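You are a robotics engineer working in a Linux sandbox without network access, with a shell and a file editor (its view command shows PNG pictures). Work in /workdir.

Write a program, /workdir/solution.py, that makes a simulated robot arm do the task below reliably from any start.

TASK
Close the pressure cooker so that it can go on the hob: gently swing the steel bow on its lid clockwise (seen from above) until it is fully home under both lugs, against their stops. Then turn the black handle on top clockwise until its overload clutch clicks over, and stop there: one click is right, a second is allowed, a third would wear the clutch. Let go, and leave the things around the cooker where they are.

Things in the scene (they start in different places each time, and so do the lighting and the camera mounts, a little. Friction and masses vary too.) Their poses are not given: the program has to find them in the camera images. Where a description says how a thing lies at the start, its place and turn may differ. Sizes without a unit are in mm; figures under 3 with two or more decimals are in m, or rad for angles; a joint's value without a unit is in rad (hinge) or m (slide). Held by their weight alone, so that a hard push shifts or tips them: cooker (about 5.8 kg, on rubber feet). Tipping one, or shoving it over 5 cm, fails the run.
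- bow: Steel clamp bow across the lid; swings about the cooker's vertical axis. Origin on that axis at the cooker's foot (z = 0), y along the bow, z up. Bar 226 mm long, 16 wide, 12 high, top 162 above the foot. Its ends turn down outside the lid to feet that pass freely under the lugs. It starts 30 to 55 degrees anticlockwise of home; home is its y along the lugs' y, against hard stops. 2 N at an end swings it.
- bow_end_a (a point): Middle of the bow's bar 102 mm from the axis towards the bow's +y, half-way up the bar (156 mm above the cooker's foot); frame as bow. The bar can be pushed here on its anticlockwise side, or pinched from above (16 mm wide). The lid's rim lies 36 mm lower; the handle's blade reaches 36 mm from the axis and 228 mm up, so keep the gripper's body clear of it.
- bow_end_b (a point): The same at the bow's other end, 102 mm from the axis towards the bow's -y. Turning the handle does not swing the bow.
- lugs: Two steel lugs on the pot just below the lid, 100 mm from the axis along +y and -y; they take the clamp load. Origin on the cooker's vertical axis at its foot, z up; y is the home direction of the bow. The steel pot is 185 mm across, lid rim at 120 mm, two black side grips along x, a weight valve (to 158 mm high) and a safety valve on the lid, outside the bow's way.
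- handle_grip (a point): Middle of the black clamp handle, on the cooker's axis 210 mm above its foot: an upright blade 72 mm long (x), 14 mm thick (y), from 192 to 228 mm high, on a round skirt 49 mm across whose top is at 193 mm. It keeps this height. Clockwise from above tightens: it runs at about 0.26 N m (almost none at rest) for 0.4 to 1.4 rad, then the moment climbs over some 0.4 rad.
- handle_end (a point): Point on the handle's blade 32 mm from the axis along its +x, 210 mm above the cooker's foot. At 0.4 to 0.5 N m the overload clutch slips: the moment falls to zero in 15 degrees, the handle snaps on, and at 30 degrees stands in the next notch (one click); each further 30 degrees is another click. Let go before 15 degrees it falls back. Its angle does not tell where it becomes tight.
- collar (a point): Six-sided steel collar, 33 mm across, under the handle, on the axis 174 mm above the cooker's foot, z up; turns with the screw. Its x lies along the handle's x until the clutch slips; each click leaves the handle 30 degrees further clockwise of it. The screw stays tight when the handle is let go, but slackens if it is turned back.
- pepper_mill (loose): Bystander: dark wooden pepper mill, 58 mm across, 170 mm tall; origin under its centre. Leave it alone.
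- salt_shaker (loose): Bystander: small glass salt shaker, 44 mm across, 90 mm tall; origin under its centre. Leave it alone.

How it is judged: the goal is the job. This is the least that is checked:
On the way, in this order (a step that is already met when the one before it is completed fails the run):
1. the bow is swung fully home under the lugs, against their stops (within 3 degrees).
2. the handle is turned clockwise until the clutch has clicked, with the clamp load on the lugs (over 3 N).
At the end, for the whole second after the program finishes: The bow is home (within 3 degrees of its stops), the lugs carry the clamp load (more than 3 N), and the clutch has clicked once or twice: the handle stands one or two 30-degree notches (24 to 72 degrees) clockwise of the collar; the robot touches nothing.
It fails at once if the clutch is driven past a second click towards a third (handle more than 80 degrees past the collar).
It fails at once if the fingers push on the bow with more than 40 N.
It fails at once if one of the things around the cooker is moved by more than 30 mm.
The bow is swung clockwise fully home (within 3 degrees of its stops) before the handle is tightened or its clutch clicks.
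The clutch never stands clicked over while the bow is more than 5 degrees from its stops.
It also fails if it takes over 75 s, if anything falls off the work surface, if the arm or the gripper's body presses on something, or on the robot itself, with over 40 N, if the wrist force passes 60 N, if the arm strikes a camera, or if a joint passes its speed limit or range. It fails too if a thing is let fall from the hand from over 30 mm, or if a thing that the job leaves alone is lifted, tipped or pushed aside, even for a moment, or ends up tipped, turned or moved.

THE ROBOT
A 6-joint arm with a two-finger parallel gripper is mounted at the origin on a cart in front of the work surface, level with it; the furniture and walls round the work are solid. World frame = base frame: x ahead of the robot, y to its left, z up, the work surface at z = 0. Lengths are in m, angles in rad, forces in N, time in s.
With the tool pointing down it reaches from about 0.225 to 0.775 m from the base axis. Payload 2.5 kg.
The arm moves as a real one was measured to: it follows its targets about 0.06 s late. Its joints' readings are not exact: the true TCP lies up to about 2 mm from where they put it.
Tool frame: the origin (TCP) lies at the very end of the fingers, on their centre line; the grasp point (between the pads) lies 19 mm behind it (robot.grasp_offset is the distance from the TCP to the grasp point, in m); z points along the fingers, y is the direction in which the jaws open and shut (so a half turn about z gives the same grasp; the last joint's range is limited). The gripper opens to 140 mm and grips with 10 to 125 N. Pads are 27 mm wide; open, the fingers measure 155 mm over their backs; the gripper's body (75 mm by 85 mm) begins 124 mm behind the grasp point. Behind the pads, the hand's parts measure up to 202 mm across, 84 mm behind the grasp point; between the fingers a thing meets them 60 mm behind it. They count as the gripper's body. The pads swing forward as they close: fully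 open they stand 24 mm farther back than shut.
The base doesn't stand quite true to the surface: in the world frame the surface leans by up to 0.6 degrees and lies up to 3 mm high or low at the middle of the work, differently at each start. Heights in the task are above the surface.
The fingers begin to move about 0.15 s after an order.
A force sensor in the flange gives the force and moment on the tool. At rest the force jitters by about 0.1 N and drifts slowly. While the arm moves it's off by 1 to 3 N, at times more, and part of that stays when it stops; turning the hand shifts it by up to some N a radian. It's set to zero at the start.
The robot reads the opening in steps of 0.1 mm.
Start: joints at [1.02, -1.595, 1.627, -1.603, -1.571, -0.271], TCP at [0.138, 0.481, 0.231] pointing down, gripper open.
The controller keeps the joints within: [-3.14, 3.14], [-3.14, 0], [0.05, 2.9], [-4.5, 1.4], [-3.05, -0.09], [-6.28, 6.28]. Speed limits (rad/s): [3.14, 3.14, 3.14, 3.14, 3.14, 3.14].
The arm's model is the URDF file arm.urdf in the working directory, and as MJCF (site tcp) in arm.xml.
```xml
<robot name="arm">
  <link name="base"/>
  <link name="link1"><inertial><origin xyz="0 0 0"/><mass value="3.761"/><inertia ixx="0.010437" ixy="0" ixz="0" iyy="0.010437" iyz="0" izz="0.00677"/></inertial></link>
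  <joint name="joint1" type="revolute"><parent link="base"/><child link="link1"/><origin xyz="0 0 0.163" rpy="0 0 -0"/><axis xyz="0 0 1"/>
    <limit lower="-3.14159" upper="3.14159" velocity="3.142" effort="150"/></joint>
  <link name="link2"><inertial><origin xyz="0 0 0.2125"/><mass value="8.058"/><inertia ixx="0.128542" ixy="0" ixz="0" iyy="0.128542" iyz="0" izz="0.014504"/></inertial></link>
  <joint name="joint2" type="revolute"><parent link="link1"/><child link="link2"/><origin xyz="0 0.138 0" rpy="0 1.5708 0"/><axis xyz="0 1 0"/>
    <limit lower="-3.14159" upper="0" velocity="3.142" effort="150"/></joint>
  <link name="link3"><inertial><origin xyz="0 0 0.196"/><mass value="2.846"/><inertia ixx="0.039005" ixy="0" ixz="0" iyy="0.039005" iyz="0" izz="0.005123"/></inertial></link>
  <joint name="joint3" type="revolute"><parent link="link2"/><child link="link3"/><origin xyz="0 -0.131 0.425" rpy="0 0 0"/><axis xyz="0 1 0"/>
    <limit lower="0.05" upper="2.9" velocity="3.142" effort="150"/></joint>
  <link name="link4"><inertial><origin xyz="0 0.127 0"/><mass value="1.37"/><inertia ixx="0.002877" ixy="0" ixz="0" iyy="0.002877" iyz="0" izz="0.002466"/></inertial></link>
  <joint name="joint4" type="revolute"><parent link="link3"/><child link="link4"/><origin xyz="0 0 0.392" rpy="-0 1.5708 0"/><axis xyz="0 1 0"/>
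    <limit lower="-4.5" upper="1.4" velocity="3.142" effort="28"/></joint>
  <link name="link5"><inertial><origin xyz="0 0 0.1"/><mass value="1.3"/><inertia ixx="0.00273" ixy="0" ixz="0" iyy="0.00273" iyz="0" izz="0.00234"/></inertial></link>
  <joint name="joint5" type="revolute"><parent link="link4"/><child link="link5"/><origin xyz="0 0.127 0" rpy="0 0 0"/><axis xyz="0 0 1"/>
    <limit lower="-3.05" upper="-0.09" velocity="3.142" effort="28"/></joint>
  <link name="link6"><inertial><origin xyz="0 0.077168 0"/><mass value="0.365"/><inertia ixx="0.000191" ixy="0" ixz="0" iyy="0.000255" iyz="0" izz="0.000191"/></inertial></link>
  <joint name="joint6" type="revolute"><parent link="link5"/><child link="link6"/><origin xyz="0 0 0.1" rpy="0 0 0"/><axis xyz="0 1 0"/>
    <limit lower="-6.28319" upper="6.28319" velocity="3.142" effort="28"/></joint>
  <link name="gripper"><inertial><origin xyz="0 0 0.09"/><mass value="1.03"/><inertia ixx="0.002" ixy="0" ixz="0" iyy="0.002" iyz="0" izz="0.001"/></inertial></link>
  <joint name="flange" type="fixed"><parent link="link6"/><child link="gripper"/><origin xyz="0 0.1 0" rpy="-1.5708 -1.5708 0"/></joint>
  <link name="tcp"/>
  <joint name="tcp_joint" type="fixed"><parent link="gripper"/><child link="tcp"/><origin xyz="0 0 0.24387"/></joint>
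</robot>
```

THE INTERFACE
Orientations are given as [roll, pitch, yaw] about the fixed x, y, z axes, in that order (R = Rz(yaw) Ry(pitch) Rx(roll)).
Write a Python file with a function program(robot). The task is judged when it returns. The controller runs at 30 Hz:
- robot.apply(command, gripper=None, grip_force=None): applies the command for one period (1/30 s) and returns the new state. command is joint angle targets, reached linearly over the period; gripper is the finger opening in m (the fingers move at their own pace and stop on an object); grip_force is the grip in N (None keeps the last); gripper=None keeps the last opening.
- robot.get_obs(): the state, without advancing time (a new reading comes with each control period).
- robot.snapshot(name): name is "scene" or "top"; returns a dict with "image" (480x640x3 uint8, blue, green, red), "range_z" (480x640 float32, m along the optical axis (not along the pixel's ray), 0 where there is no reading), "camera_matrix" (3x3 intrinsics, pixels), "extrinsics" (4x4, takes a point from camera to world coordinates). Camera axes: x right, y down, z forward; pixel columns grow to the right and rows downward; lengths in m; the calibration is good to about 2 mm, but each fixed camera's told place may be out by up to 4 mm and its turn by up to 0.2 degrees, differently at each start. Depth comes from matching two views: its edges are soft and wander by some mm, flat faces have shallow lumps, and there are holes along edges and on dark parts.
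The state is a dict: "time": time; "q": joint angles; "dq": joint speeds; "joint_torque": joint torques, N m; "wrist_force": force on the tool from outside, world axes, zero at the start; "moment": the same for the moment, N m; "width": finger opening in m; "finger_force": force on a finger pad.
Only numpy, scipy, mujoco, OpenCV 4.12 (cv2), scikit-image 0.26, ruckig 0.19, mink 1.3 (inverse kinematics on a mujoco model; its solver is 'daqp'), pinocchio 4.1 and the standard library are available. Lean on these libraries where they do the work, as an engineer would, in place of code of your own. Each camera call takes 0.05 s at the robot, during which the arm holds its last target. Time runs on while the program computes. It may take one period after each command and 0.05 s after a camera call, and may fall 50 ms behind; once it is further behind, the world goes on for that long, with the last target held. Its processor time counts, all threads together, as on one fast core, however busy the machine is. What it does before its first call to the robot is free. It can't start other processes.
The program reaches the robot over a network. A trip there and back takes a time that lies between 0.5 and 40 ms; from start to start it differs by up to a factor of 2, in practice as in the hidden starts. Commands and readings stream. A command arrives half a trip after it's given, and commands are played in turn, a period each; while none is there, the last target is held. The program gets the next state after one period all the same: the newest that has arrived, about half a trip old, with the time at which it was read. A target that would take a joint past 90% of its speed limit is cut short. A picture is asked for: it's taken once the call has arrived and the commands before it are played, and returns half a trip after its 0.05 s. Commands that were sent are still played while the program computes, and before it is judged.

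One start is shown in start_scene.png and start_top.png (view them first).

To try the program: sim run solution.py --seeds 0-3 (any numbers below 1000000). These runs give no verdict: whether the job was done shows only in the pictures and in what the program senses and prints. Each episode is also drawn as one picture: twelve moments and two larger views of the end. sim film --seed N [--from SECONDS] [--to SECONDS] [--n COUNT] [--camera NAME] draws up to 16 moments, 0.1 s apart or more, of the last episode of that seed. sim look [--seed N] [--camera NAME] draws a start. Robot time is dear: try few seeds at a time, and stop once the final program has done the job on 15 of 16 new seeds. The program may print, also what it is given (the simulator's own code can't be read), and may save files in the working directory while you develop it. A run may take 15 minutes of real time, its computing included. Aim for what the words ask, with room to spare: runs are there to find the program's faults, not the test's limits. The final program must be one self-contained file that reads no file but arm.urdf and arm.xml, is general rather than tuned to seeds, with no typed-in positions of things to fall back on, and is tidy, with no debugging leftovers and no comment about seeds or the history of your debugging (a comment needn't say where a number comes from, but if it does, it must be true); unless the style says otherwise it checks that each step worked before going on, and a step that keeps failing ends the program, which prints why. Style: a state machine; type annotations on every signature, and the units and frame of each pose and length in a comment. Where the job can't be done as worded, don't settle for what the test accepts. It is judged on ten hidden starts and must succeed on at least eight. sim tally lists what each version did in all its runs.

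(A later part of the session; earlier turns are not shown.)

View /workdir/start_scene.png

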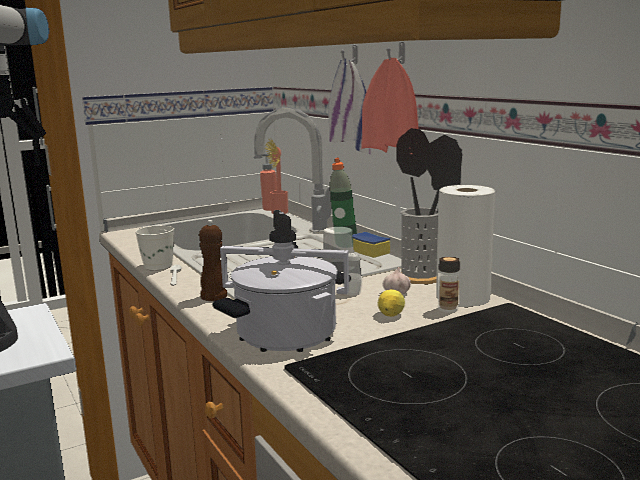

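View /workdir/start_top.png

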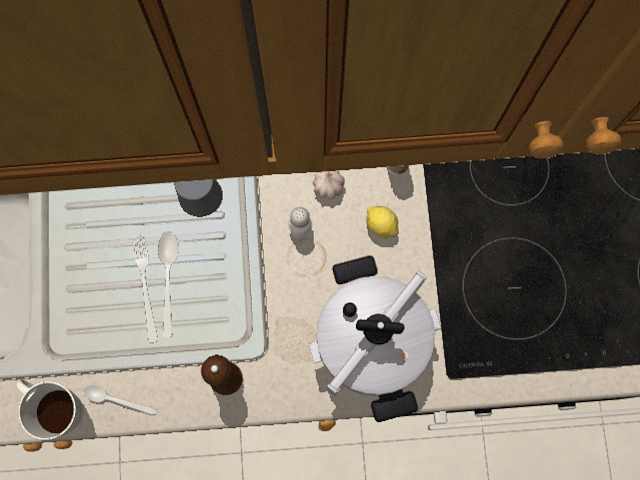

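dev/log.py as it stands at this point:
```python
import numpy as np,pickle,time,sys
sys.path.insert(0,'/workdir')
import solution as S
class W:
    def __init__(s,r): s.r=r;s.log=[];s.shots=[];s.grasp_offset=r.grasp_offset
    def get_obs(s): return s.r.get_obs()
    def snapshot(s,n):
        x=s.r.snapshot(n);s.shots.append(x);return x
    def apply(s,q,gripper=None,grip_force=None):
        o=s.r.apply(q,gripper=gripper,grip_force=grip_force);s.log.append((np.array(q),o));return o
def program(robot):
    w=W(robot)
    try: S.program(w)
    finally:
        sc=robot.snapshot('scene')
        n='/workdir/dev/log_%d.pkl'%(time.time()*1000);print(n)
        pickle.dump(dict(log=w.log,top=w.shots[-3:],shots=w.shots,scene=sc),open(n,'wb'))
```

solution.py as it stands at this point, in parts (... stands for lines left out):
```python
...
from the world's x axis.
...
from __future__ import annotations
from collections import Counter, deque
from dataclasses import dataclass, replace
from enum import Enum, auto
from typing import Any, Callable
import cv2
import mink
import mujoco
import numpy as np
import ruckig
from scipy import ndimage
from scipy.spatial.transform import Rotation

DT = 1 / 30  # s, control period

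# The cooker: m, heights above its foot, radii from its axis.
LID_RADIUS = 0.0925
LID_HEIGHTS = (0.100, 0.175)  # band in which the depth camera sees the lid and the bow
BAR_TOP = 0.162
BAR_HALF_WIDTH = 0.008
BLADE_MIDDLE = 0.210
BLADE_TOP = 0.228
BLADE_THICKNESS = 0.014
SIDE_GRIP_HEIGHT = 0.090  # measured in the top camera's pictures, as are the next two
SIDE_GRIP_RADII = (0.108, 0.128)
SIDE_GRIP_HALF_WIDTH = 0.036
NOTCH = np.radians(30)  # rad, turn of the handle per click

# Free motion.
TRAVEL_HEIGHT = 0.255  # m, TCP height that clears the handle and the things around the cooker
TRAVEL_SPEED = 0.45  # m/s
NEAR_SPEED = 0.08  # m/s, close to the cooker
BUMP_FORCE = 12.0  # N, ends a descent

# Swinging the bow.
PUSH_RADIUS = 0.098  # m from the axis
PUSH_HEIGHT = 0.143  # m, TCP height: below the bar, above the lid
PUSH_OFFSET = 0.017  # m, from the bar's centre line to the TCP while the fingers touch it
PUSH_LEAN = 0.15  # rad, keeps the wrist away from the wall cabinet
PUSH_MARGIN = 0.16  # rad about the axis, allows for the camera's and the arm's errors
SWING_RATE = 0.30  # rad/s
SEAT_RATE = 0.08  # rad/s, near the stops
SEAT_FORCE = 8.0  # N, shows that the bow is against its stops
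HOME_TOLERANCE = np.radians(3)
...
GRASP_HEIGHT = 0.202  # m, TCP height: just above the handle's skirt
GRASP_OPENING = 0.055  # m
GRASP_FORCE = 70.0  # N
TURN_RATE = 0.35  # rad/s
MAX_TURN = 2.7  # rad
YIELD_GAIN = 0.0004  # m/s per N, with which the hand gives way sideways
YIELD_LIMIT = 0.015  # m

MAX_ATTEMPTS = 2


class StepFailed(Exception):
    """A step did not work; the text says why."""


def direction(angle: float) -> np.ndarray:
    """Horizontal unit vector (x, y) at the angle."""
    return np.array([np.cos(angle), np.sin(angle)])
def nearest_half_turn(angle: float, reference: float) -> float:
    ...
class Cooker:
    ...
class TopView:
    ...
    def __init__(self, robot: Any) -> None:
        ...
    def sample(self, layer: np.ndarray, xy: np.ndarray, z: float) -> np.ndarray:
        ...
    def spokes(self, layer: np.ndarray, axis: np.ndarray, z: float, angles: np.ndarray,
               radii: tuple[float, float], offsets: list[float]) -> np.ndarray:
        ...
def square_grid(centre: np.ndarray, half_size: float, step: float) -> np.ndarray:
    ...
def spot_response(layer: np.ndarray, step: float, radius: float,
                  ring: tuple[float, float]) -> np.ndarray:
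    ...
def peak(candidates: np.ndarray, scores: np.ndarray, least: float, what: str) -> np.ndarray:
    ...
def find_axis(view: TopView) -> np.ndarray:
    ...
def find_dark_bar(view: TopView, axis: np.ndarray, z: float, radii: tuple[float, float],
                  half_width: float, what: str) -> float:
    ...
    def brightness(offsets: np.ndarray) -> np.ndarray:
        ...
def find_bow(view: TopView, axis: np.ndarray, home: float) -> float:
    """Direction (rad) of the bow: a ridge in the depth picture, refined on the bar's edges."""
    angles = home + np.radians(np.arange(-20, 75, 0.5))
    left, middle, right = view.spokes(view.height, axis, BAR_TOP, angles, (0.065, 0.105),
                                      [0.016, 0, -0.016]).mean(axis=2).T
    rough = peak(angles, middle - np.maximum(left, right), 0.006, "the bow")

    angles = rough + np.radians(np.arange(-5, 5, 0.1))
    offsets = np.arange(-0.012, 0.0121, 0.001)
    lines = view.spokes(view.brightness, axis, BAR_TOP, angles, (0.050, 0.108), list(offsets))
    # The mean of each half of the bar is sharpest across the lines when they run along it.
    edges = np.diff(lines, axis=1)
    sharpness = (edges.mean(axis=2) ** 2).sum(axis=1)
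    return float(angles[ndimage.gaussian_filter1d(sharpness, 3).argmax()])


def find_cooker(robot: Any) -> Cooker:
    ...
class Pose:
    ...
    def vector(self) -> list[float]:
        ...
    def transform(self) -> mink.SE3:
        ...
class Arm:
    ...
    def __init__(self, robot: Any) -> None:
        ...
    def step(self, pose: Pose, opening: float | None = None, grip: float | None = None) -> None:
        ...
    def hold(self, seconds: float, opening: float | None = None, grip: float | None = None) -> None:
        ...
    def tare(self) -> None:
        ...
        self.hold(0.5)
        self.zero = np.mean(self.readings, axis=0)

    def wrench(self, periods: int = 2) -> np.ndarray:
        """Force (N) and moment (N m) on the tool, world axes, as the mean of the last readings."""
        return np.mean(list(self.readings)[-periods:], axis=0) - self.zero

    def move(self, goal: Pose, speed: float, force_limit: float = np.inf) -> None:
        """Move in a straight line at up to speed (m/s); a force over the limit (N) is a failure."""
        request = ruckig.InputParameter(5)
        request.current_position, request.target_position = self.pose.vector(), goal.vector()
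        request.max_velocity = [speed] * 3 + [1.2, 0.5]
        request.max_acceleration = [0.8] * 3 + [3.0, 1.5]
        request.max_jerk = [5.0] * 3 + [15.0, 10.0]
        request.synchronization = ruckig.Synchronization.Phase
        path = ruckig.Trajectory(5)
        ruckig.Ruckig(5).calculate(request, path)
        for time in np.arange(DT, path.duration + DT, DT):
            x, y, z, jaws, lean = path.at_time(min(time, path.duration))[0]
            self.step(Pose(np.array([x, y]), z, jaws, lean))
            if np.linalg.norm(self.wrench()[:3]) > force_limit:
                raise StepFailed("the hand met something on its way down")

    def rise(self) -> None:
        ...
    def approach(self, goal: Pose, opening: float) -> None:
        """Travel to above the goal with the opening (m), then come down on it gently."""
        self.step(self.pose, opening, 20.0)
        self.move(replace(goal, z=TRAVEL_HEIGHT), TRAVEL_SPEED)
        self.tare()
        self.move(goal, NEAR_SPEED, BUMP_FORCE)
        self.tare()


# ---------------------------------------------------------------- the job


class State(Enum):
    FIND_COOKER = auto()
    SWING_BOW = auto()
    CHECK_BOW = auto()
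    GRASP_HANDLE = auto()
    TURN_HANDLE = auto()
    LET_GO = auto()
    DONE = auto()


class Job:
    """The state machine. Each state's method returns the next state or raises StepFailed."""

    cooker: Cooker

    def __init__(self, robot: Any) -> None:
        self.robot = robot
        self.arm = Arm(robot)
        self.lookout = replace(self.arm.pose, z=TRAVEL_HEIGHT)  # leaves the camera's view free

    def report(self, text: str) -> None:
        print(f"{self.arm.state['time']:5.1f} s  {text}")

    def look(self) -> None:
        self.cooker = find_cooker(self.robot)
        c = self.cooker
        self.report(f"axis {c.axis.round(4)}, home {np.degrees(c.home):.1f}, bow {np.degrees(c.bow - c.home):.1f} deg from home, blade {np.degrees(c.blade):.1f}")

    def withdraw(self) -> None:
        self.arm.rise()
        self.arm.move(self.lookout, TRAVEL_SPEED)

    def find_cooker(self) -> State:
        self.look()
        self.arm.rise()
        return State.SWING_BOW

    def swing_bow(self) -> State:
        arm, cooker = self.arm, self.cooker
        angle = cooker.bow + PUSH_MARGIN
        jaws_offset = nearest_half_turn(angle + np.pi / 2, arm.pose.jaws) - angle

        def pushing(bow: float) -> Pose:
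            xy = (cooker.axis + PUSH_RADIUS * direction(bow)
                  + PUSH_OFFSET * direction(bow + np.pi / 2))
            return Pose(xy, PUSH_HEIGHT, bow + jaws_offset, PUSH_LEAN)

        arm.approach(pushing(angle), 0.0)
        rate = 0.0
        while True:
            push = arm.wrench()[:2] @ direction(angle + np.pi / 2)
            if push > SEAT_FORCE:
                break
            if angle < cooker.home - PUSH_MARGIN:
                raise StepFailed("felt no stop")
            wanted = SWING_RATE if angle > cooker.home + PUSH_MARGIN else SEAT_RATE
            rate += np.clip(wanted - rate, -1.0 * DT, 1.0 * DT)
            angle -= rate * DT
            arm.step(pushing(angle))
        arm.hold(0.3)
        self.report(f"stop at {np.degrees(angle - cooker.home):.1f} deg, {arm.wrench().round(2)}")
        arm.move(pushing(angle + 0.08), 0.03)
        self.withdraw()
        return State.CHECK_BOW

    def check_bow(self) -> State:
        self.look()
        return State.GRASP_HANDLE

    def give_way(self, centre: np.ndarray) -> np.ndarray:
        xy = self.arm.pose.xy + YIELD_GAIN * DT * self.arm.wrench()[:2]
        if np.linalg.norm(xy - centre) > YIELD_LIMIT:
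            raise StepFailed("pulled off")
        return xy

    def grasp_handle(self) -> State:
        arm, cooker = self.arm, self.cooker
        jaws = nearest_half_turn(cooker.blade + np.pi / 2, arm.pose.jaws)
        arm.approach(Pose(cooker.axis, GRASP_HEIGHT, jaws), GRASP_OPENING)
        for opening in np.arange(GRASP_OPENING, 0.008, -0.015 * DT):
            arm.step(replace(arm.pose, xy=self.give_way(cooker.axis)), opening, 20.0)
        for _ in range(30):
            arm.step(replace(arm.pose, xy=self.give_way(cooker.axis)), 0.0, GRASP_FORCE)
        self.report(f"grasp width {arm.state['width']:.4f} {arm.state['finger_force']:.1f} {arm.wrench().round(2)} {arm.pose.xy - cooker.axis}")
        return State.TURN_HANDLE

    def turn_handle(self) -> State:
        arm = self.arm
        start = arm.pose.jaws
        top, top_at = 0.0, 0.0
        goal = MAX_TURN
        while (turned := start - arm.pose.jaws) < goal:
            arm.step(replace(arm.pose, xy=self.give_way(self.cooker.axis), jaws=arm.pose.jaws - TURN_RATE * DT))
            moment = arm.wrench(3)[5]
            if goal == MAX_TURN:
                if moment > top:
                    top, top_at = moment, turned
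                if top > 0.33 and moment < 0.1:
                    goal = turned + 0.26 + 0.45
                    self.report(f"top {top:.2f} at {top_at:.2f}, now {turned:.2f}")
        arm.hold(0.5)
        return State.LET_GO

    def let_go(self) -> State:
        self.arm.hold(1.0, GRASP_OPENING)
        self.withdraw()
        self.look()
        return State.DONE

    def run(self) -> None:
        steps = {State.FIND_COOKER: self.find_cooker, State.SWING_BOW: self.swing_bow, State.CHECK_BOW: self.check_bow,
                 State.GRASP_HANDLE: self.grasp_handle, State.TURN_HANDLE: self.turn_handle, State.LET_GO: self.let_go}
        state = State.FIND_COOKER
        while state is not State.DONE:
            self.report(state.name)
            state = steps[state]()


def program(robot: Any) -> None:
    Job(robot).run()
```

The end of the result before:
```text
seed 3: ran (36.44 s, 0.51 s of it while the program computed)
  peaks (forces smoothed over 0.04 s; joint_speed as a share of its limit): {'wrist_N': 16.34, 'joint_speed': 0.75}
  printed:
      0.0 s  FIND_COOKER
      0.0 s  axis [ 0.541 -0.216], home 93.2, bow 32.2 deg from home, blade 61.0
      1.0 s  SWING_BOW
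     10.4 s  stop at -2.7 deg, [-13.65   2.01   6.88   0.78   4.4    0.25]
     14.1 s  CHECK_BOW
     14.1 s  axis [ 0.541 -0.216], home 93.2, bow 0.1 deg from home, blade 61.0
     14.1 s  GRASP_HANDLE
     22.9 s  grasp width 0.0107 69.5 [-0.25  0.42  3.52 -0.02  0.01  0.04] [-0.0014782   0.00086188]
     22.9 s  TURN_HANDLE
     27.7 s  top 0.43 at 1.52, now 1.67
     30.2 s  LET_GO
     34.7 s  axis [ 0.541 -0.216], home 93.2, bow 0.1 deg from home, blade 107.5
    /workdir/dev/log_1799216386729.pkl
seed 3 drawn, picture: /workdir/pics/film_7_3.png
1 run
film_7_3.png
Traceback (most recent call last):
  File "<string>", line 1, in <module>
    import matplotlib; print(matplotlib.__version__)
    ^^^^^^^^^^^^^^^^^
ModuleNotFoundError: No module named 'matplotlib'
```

```bash
cd /workdir; cat > dev/pl.py <<'E'
import sys,pickle,glob,numpy as np,cv2,mujoco
m=mujoco.MjModel.from_xml_path('arm.xml');d=mujoco.MjData(m)
def fk(q):
    d.qpos[:]=q;mujoco.mj_kinematics(m,d);R=d.site_xmat[0].reshape(3,3);return np.r_[d.site_xpos[0],np.arctan2(R[1,1],R[0,1])]
def load(f):
    L=pickle.load(open(f,'rb'))['log'];g=lambda k:np.array([o[k] for _,o in L])
    P=np.array([fk(q) for q in g('q')]);P[:,3]=np.unwrap(P[:,3]);C=np.array([fk(q) for q,_ in L]);C[:,3]=np.unwrap(C[:,3])
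    return dict(t=g('time'),F=g('wrist_force'),M=g('moment'),w=g('width'),ff=g('finger_force'),P=P,C=C,dq=g('dq'))
def panel(t,Y,name,W=1800,H=220):
    Y=np.array(Y).reshape(len(t),-1);im=np.full((H,W,3),255,'u1');lo,hi=Y.min(),Y.max()+1e-9
    X=lambda t_:(t_-t[0])/(t[-1]-t[0])*(W-70)+60;V=lambda y:H-15-(y-lo)/(hi-lo)*(H-30)
    for s in range(int(t[0])+1,int(t[-1])+1):cv2.line(im,(int(X(s)),0),(int(X(s)),H),(225,)*3);cv2.putText(im,str(s),(int(X(s)),H-2),0,.35,(0,0,0))
    for y in np.linspace(lo,hi,5):cv2.line(im,(60,int(V(y))),(W,int(V(y))),(225,)*3);cv2.putText(im,'%.3g'%y,(0,int(V(y))),0,.4,(0,0,0))
    if lo<0<hi:cv2.line(im,(60,int(V(0))),(W,int(V(0))),(120,)*3)
    for y,c in zip(Y.T,[(0,0,255),(0,160,0),(255,0,0),(0,0,0),(200,0,200),(0,170,200)]):cv2.polylines(im,[np.c_[X(t),V(y)].astype('i4')],False,c,1,cv2.LINE_AA)
    cv2.putText(im,name,(70,14),0,.5,(0,0,0));return im
if __name__=='__main__':
    f=sorted(glob.glob('dev/log_*'))[int(sys.argv[1])];D=load(f);t=D['t']
    k=(t>float(sys.argv[2]))&(t<float(sys.argv[3]))
    cv2.imwrite('dev/a.png',np.vstack([panel(t[k],y[k],n) for n,y in[('F',D['F']),('Mz',D['M'][:,2]),('Mxy',D['M'][:,:2]),('yaw',D['P'][:,3]),('width',D['w']),('ff',D['ff']),('dq',D['dq'])]]))
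E
python3 dev/pl.py -1 0 99
```

View /workdir/dev/a.png

View /workdir/pics/film_7_3.png

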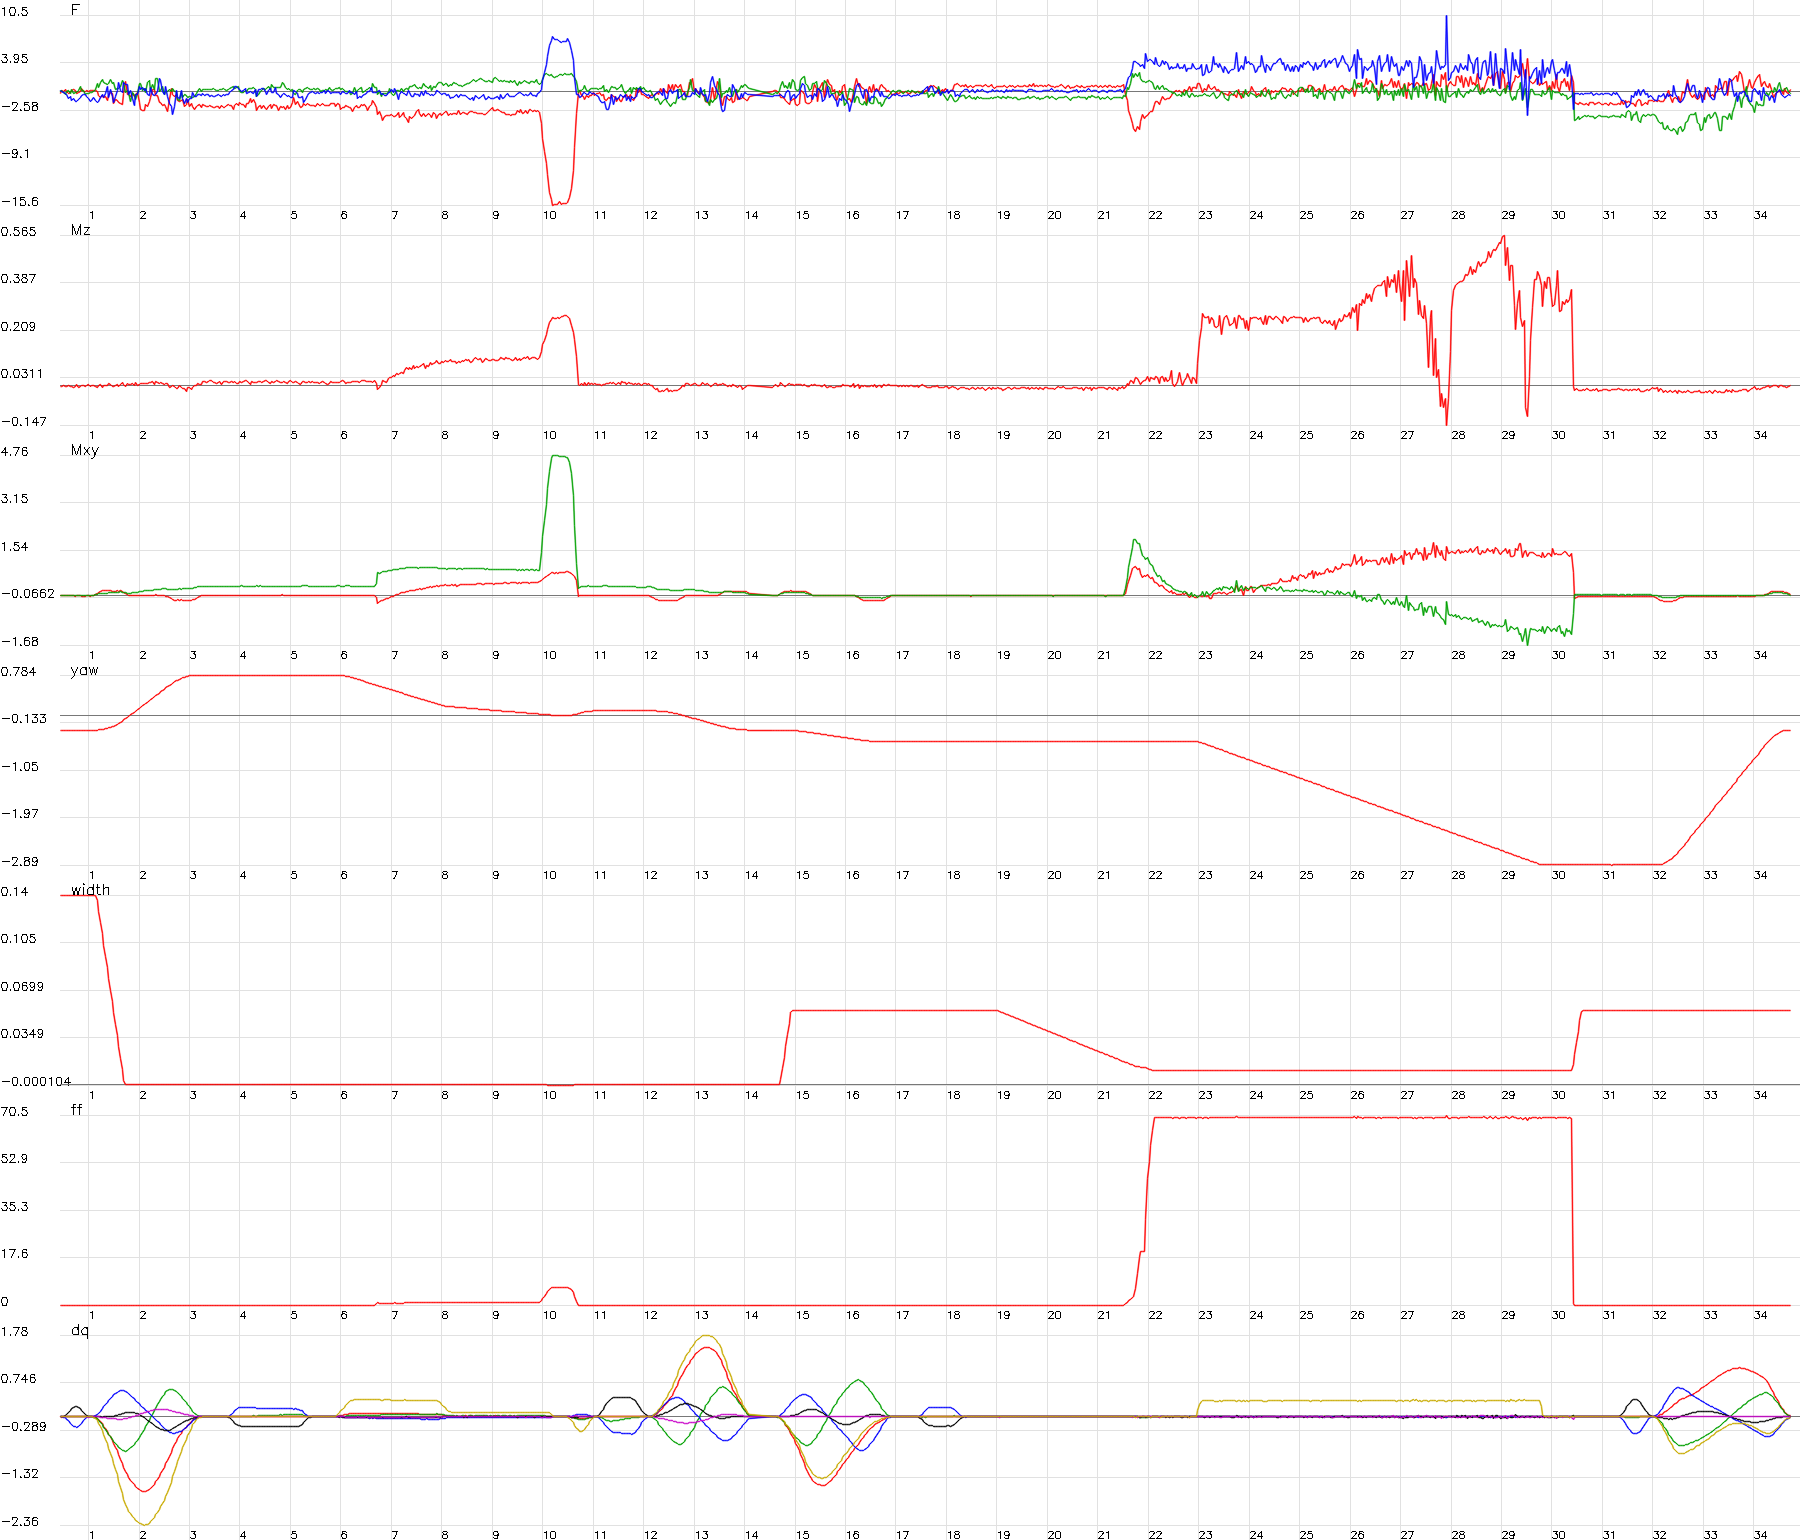

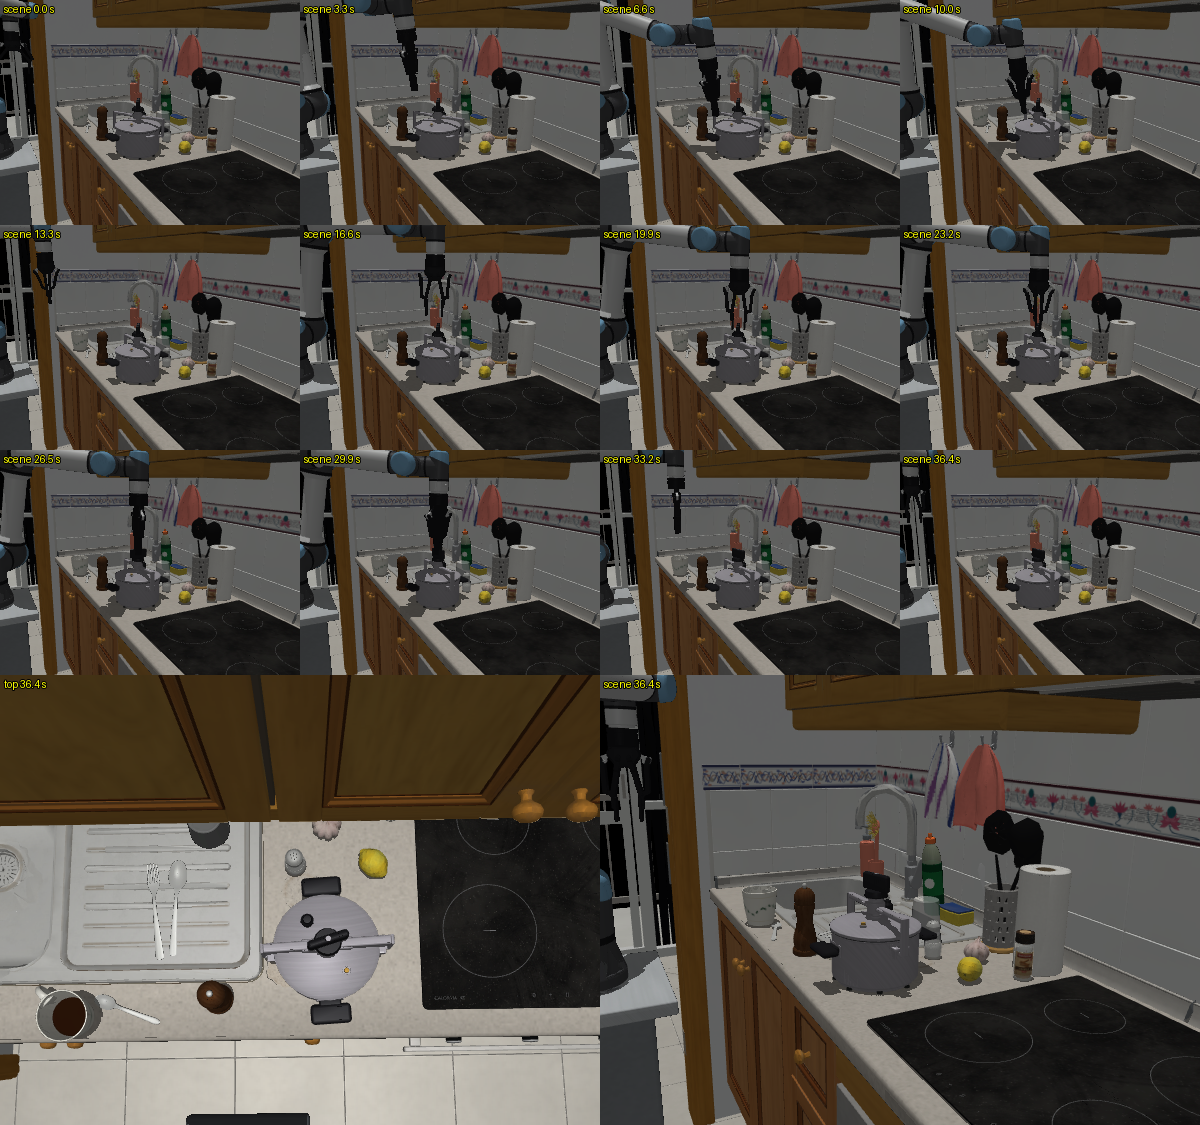

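```bash
cd /workdir; python3 - <<'E'
s=open('solution.py').read()
a=s.index('# Free motion.');b=s.index('class StepFailed')
s=s[:a]+'''# The arm.
SENSOR_LEVER = 0.30  # m, wrist moment per N of sideways force on the pads, as measured
TRAVEL_HEIGHT = 0.255  # m, TCP height that clears the handle and the things around the cooker
TRAVEL_SPEED = 0.33  # m/s
NEAR_SPEED = 0.06  # m/s, close to the cooker
LIGHT_GRIP = 20.0  # N
BUMP_FORCE = 12.0  # N, ends a descent

# Swinging the bow with the back of the shut fingers.
PUSH_RADIUS = 0.098  # m from the axis
PUSH_HEIGHT = 0.143  # m, TCP height: below the bar, above the lid
PUSH_OFFSET = 0.016  # m, from the bar's centre line to the TCP while the fingers touch it
PUSH_LEAN = 0.15  # rad, keeps the wrist away from the wall cabinet
PUSH_MARGIN = 0.16  # rad about the axis, allows for the camera's and the arm's errors
SWING_RATE = 0.25  # rad/s
SEAT_RATE = 0.05  # rad/s, near the stops
SWING_ACCELERATION = 1.0  # rad/s^2
SEAT_FORCE = 6.0  # N, shows that the bow is against its stops
HOME_TOLERANCE = np.radians(2.5)  # rad

# Turning the handle.
GRASP_HEIGHT = 0.202  # m, TCP height: just above the handle's skirt
GRASP_OPENING = 0.055  # m
CLOSING_SPEED = 0.015  # m/s, slow enough for the hand to centre itself on the blade
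FIRM_GRIP = 70.0  # N
YIELD_GAIN = 0.0005  # m/s per N, with which the hand gives way sideways
YIELD_LIMIT = 0.018  # m from the axis as seen
TURN_RATE = 0.25  # rad/s
FREE_RUN = (0.1, 0.3)  # rad of turn, between which the screw is sure to run freely
TIGHT_RISE = 0.06  # N m above the running moment: the screw is loading the bow
SLIP_SHARE = 0.5  # of the running moment: below it the clutch is going over
FOLLOW_THROUGH = 0.55 * NOTCH  # rad, from there into the next notch
MAX_TURN = 2.5  # rad, by which the click must have come
MAX_TIGHT_TURN = 1.2  # rad, the same from where the screw became tight

MAX_ATTEMPTS = 2


'''+s[b:]
s=s.replace("BAR_HALF_WIDTH = 0.008\n","")
s=s.replace("    # The mean of each half of the bar is sharpest across the lines when they run along it.\n","    # Averaged along the lines, the bar's edges are sharpest when the lines run parallel to them.\n")
s=s.replace('''    def move(self, goal''','''    def side_force(self) -> np.ndarray:
        """World x, y force (N) on the pads, from the moment, which drifts less than the force."""
        moment = self.wrench()[3:]
        return np.array([-moment[1], moment[0]]) / SENSOR_LEVER

    def move(self, goal''')
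s=s.replace("self.step(self.pose, opening, 20.0)","self.step(self.pose, opening, LIGHT_GRIP)")
s=s[:s.index('class State(Enum)')]+'''class State(Enum):
    FIND_COOKER = auto()
    SWING_BOW = auto()
    CHECK_BOW = auto()
    GRASP_HANDLE = auto()
    TURN_HANDLE = auto()
    LET_GO = auto()
    CHECK_CLOSED = auto()
    DONE = auto()
    FAILED = auto()


# Where to start again after a failure. The turn is never repeated: a click may have been missed.
RETRY_FROM = {
    State.FIND_COOKER: State.FIND_COOKER,
    State.SWING_BOW: State.FIND_COOKER,
    State.CHECK_BOW: State.FIND_COOKER,
    State.GRASP_HANDLE: State.CHECK_BOW,
    State.CHECK_CLOSED: State.CHECK_CLOSED,
}


class Job:
    """The state machine. Each state's method returns the next state or raises StepFailed."""

    cooker: Cooker  # as last seen
    blade_left_at: float  # rad, direction of the blade when the hand let go

    def __init__(self, robot: Any) -> None:
        self.robot = robot
        self.arm = Arm(robot)
        self.lookout = replace(self.arm.pose, z=TRAVEL_HEIGHT)  # leaves the camera's view free

    def run(self) -> None:
        steps: dict[State, Callable[[], State]] = {
            State.FIND_COOKER: self.find_cooker,
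            State.SWING_BOW: self.swing_bow,
            State.CHECK_BOW: self.check_bow,
            State.GRASP_HANDLE: self.grasp_handle,
            State.TURN_HANDLE: self.turn_handle,
            State.LET_GO: self.let_go,
            State.CHECK_CLOSED: self.check_closed,
        }
        failures: Counter[State] = Counter()
        state = State.FIND_COOKER
        while state in steps:
            try:
                state = steps[state]()
            except StepFailed as failure:
                self.report(f"{state.name} failed: {failure}")
                failures[state] += 1
                if state in (State.GRASP_HANDLE, State.TURN_HANDLE):
                    self.arm.hold(0.8, GRASP_OPENING)
                self.withdraw()
                may_retry = state in RETRY_FROM and failures[state] < MAX_ATTEMPTS
                state = RETRY_FROM[state] if may_retry else State.FAILED
        self.report("the cooker is closed" if state is State.DONE else "gave up")

    def find_cooker(self) -> State:
        self.look()
        self.arm.rise()
        return State.SWING_BOW

    def swing_bow(self) -> State:
        """Push the bow's near end clockwise along its arc until the stops push back."""
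        arm, cooker = self.arm, self.cooker
        angle = cooker.bow + PUSH_MARGIN
        jaws_offset = nearest_half_turn(angle + np.pi / 2, arm.pose.jaws) - angle

        def pushing(bow: float) -> Pose:
            """The hand's pose when it touches the bow that stands at this angle (rad)."""
            xy = (cooker.axis + PUSH_RADIUS * direction(bow)
                  + PUSH_OFFSET * direction(bow + np.pi / 2))
            return Pose(xy, PUSH_HEIGHT, bow + jaws_offset, PUSH_LEAN)

        def resistance() -> float:
            """Force (N) with which the bow pushes back along its arc."""
            return float(arm.side_force() @ direction(angle + np.pi / 2))

        arm.approach(pushing(angle), 0.0)
        rate = 0.0  # rad/s, clockwise
        while resistance() < SEAT_FORCE and angle > cooker.home - PUSH_MARGIN:
            wanted = SWING_RATE if angle > cooker.home + PUSH_MARGIN else SEAT_RATE
            rate += np.clip(wanted - rate, -SWING_ACCELERATION * DT, SWING_ACCELERATION * DT)
            angle -= rate * DT
            arm.step(pushing(angle))
        arm.hold(0.3)
        force = resistance()
        arm.move(pushing(angle + PUSH_MARGIN / 2), NEAR_SPEED)
        if force < 0.7 * SEAT_FORCE:
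            raise StepFailed(f"the bow met no stop ({force:.1f} N)")
        self.report(f"the bow held against {force:.1f} N, "
                    f"{np.degrees(angle - cooker.home):+.1f} deg from where home was expected")
        self.withdraw()
        return State.CHECK_BOW

    def check_bow(self) -> State:
        self.look()
        self.require_bow_home()
        return State.GRASP_HANDLE

    def grasp_handle(self) -> State:
        """Close slowly on the blade, giving way so that the hand centres itself, then grip."""
        arm, cooker = self.arm, self.cooker
        jaws = nearest_half_turn(cooker.blade + np.pi / 2, arm.pose.jaws)
        arm.approach(Pose(cooker.axis, GRASP_HEIGHT, jaws), GRASP_OPENING)
        for opening in np.arange(GRASP_OPENING, BLADE_THICKNESS / 2, -CLOSING_SPEED * DT):
            arm.step(self.yielding(jaws), opening, LIGHT_GRIP)
        for _ in range(round(1.0 / DT)):
            arm.step(self.yielding(jaws), 0.0, FIRM_GRIP)
        self.require_grip()
        self.report(f"holding the blade, {1000 * np.linalg.norm(arm.pose.xy - cooker.axis):.1f} mm "
                    "from where it was seen")
        return State.TURN_HANDLE

    def turn_handle(self) -> State:
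        """Turn clockwise while the moment runs level, climbs and collapses, then into the notch."""
        start = self.arm.pose.jaws

        def turned() -> float:
            """Clockwise turn (rad) so far."""
            return start - self.arm.pose.jaws

        self.turn_by(FREE_RUN[0])
        running = float(np.median(self.turn_by(FREE_RUN[1] - FREE_RUN[0])))
        if running < 0.1:
            raise StepFailed(f"the handle does not drive the screw ({running:.2f} N m)")

        limit, highest = MAX_TURN, running
        while (moment := self.turn_step()) > SLIP_SHARE * running:
            highest = max(highest, moment)
            if moment < running + TIGHT_RISE and highest < running + 2 * TIGHT_RISE:
                limit = min(MAX_TURN, turned() + MAX_TIGHT_TURN)
            if turned() > limit:
                raise StepFailed(f"no click in {turned():.2f} rad, up to {highest:.2f} N m")
        if highest < running + TIGHT_RISE:
            raise StepFailed("the moment fell away before the screw was tight")

        # Held firmly, the handle cannot snap on and the screw gives back instead.
        # Finishing the notch takes that up again, and stays well short of a second click.
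        slipped_at = turned()
        follow_through = self.turn_by(FOLLOW_THROUGH)
        self.report(f"click after {slipped_at:.2f} rad: ran at {running:.2f} N m, rose to "
                    f"{highest:.2f}, fell to {min(follow_through):.2f}, "
                    f"ended at {follow_through[-1]:.2f}")
        return State.LET_GO

    def let_go(self) -> State:
        arm = self.arm
        self.blade_left_at = arm.pose.jaws + np.pi / 2
        arm.hold(1.0, GRASP_OPENING)
        if arm.state["width"] < 0.8 * GRASP_OPENING:
            raise StepFailed("the fingers did not open")
        self.withdraw()
        return State.CHECK_CLOSED

    def check_closed(self) -> State:
        """A handle that had not clicked over would have fallen back by half a notch or more."""
        self.look()
        self.require_bow_home()
        fell_back = nearest_half_turn(self.cooker.blade - self.blade_left_at, 0.0)
        if abs(fell_back) > NOTCH / 2:
            raise StepFailed(f"the handle moved {np.degrees(fell_back):+.0f} deg when let go")
        self.report(f"the handle stands {np.degrees(fell_back):+.1f} deg from where it was let go")
        return State.DONE

    def report(self, text: str) -> None:
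        print(f"{self.robot.get_obs()['time']:5.1f} s  {text}")

    def look(self) -> None:
        cooker = self.cooker = find_cooker(self.robot)
        self.report(f"cooker at {cooker.axis.round(4)} m, "
                    f"bow {np.degrees(cooker.bow - cooker.home):+.1f} deg from home")

    def withdraw(self) -> None:
        self.arm.rise()
        self.arm.move(self.lookout, TRAVEL_SPEED)

    def require_bow_home(self) -> None:
        if abs(self.cooker.bow - self.cooker.home) > HOME_TOLERANCE:
            raise StepFailed("the bow is not home")

    def require_grip(self) -> None:
        width, force = self.arm.state["width"], self.arm.state["finger_force"]
        if abs(width - BLADE_THICKNESS) > BLADE_THICKNESS / 2 or force < FIRM_GRIP / 2:
            raise StepFailed(f"no grip on the blade ({1000 * width:.1f} mm, {force:.0f} N)")

    def yielding(self, jaws: float) -> Pose:
        """The next pose on the handle: jaws at this angle (rad), giving way to sideways force."""
        xy = self.arm.pose.xy + YIELD_GAIN * DT * self.arm.side_force()
        if np.linalg.norm(xy - self.cooker.axis) > YIELD_LIMIT:
            raise StepFailed("the handle is not where it was seen")
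        return replace(self.arm.pose, xy=xy, jaws=jaws)

    def turn_step(self) -> float:
        """Turn the handle clockwise for one period; returns the moment (N m) that resists."""
        self.arm.step(self.yielding(self.arm.pose.jaws - TURN_RATE * DT))
        self.require_grip()
        return float(self.arm.wrench(periods=3)[5])

    def turn_by(self, angle: float) -> list[float]:
        """Turn the handle clockwise by the angle (rad); returns the moments (N m) on the way."""
        return [self.turn_step() for _ in range(round(angle / (TURN_RATE * DT)))]


def program(robot: Any) -> None:
    Job(robot).run()
'''
open('solution.py','w').write(s)
E
sim run dev/log.py --seeds 0-2
cat > dev/pl2.py <<'E'
import sys;sys.path.insert(0,'dev')
from pl import *
out=[]
for f in sorted(glob.glob('dev/log_*'))[-int(sys.argv[1]):]:
    D=load(f);t=D['t'];i=np.nonzero(D['ff']>50)[0];k=slice(i[0]-50,i[-1]+15)
    out.append(np.hstack([panel(t[k],D['M'][k,2],'Mz '+f,1100,240),panel(t[k],np.c_[D['M'][k,:2]/.3,D['F'][k,2]],'side,Fz',700,240)]))
cv2.imwrite('dev/a.png',np.vstack(out))
E
python3 dev/pl2.py 3
```

View /workdir/dev/a.png

```text
seed 0: ran (33.26 s, 0.63 s of it while the program computed)
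  peaks (forces smoothed over 0.04 s; joint_speed as a share of its limit): {'wrist_N': 11.43, 'joint_speed': 0.59}
  printed:
      0.4 s  cooker at [ 0.5085 -0.216 ] m, bow +51.3 deg from home
     14.0 s  the bow held against 9.2 N, +0.1 deg from where home was expected
     18.1 s  cooker at [ 0.5085 -0.216 ] m, bow +3.1 deg from home
     18.1 s  CHECK_BOW failed: the bow is not home
     18.4 s  cooker at [ 0.5085 -0.216 ] m, bow +3.1 deg from home
     27.9 s  the bow held against 9.0 N, +0.4 deg from where home was expected
     31.9 s  cooker at [ 0.5085 -0.216 ] m, bow +2.9 deg from home
     31.9 s  CHECK_BOW failed: the bow is not home
     31.9 s  gave up
    /workdir/dev/log_1799216591640.pkl
seed 1: ran (40.12 s, 0.46 s of it while the program computed)
  peaks (forces smoothed over 0.04 s; joint_speed as a share of its limit): {'wrist_N': 10.62, 'joint_speed': 0.6}
  printed:
      0.5 s  cooker at [ 0.51   -0.2415] m, bow +30.6 deg from home
     13.0 s  the bow held against 9.1 N, -0.7 deg from where home was expected
     17.1 s  cooker at [ 0.51   -0.2415] m, bow -0.1 deg from home
     26.2 s  holding the blade, 2.6 mm from where it was seen
     33.8 s  click after 1.61 rad: ran at 0.27 N m, rose to 0.47, fell to -0.14, ended at 0.33
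     38.7 s  cooker at [ 0.51   -0.2415] m, bow -0.1 deg from home
     38.7 s  the handle stands +6.9 deg from where it was let go
     38.7 s  the cooker is closed
    /workdir/dev/log_1799216598801.pkl
seed 2: ran (54.94 s, 0.75 s of it while the program computed)
  peaks (forces smoothed over 0.04 s; joint_speed as a share of its limit): {'wrist_N': 11.31, 'joint_speed': 0.51}
  printed:
      0.4 s  cooker at [ 0.568  -0.2615] m, bow +44.7 deg from home
     13.6 s  the bow held against 9.1 N, +0.1 deg from where home was expected
     17.7 s  cooker at [ 0.568  -0.2615] m, bow +3.3 deg from home
     17.7 s  CHECK_BOW failed: the bow is not home
     18.1 s  cooker at [ 0.568  -0.2615] m, bow +3.3 deg from home
     27.4 s  the bow held against 8.4 N, +0.7 deg from where home was expected
     31.6 s  cooker at [ 0.568  -0.2615] m, bow -0.0 deg from home
     40.8 s  holding the blade, 3.0 mm from where it was seen
     48.3 s  click after 1.59 rad: ran at 0.25 N m, rose to 0.56, fell to -0.02, ended at 0.18
     53.3 s  cooker at [ 0.5685 -0.2615] m, bow -0.0 deg from home
     53.3 s  CHECK_CLOSED failed: the handle moved +17 deg when let go
     53.6 s  cooker at [ 0.5685 -0.2615] m, bow -0.0 deg from home
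     53.6 s  CHECK_CLOSED failed: the handle moved +17 deg when let go
     53.6 s  gave up
    /workdir/dev/log_1799216626135.pkl
seed 0 drawn, picture: /workdir/pics/film_10_0.png
seed 1 drawn, picture: /workdir/pics/film_10_1.png
seed 2 drawn, picture: /workdir/pics/film_10_2.png
3 run
Traceback (most recent call last):
  File "/workdir/dev/pl2.py", line 5, in <module>
    D=load(f);t=D['t'];i=np.nonzero(D['ff']>50)[0];k=slice(i[0]-50,i[-1]+15)
                                                           ~^^^
IndexError: index 0 is out of bounds for axis 0 with size 0
```

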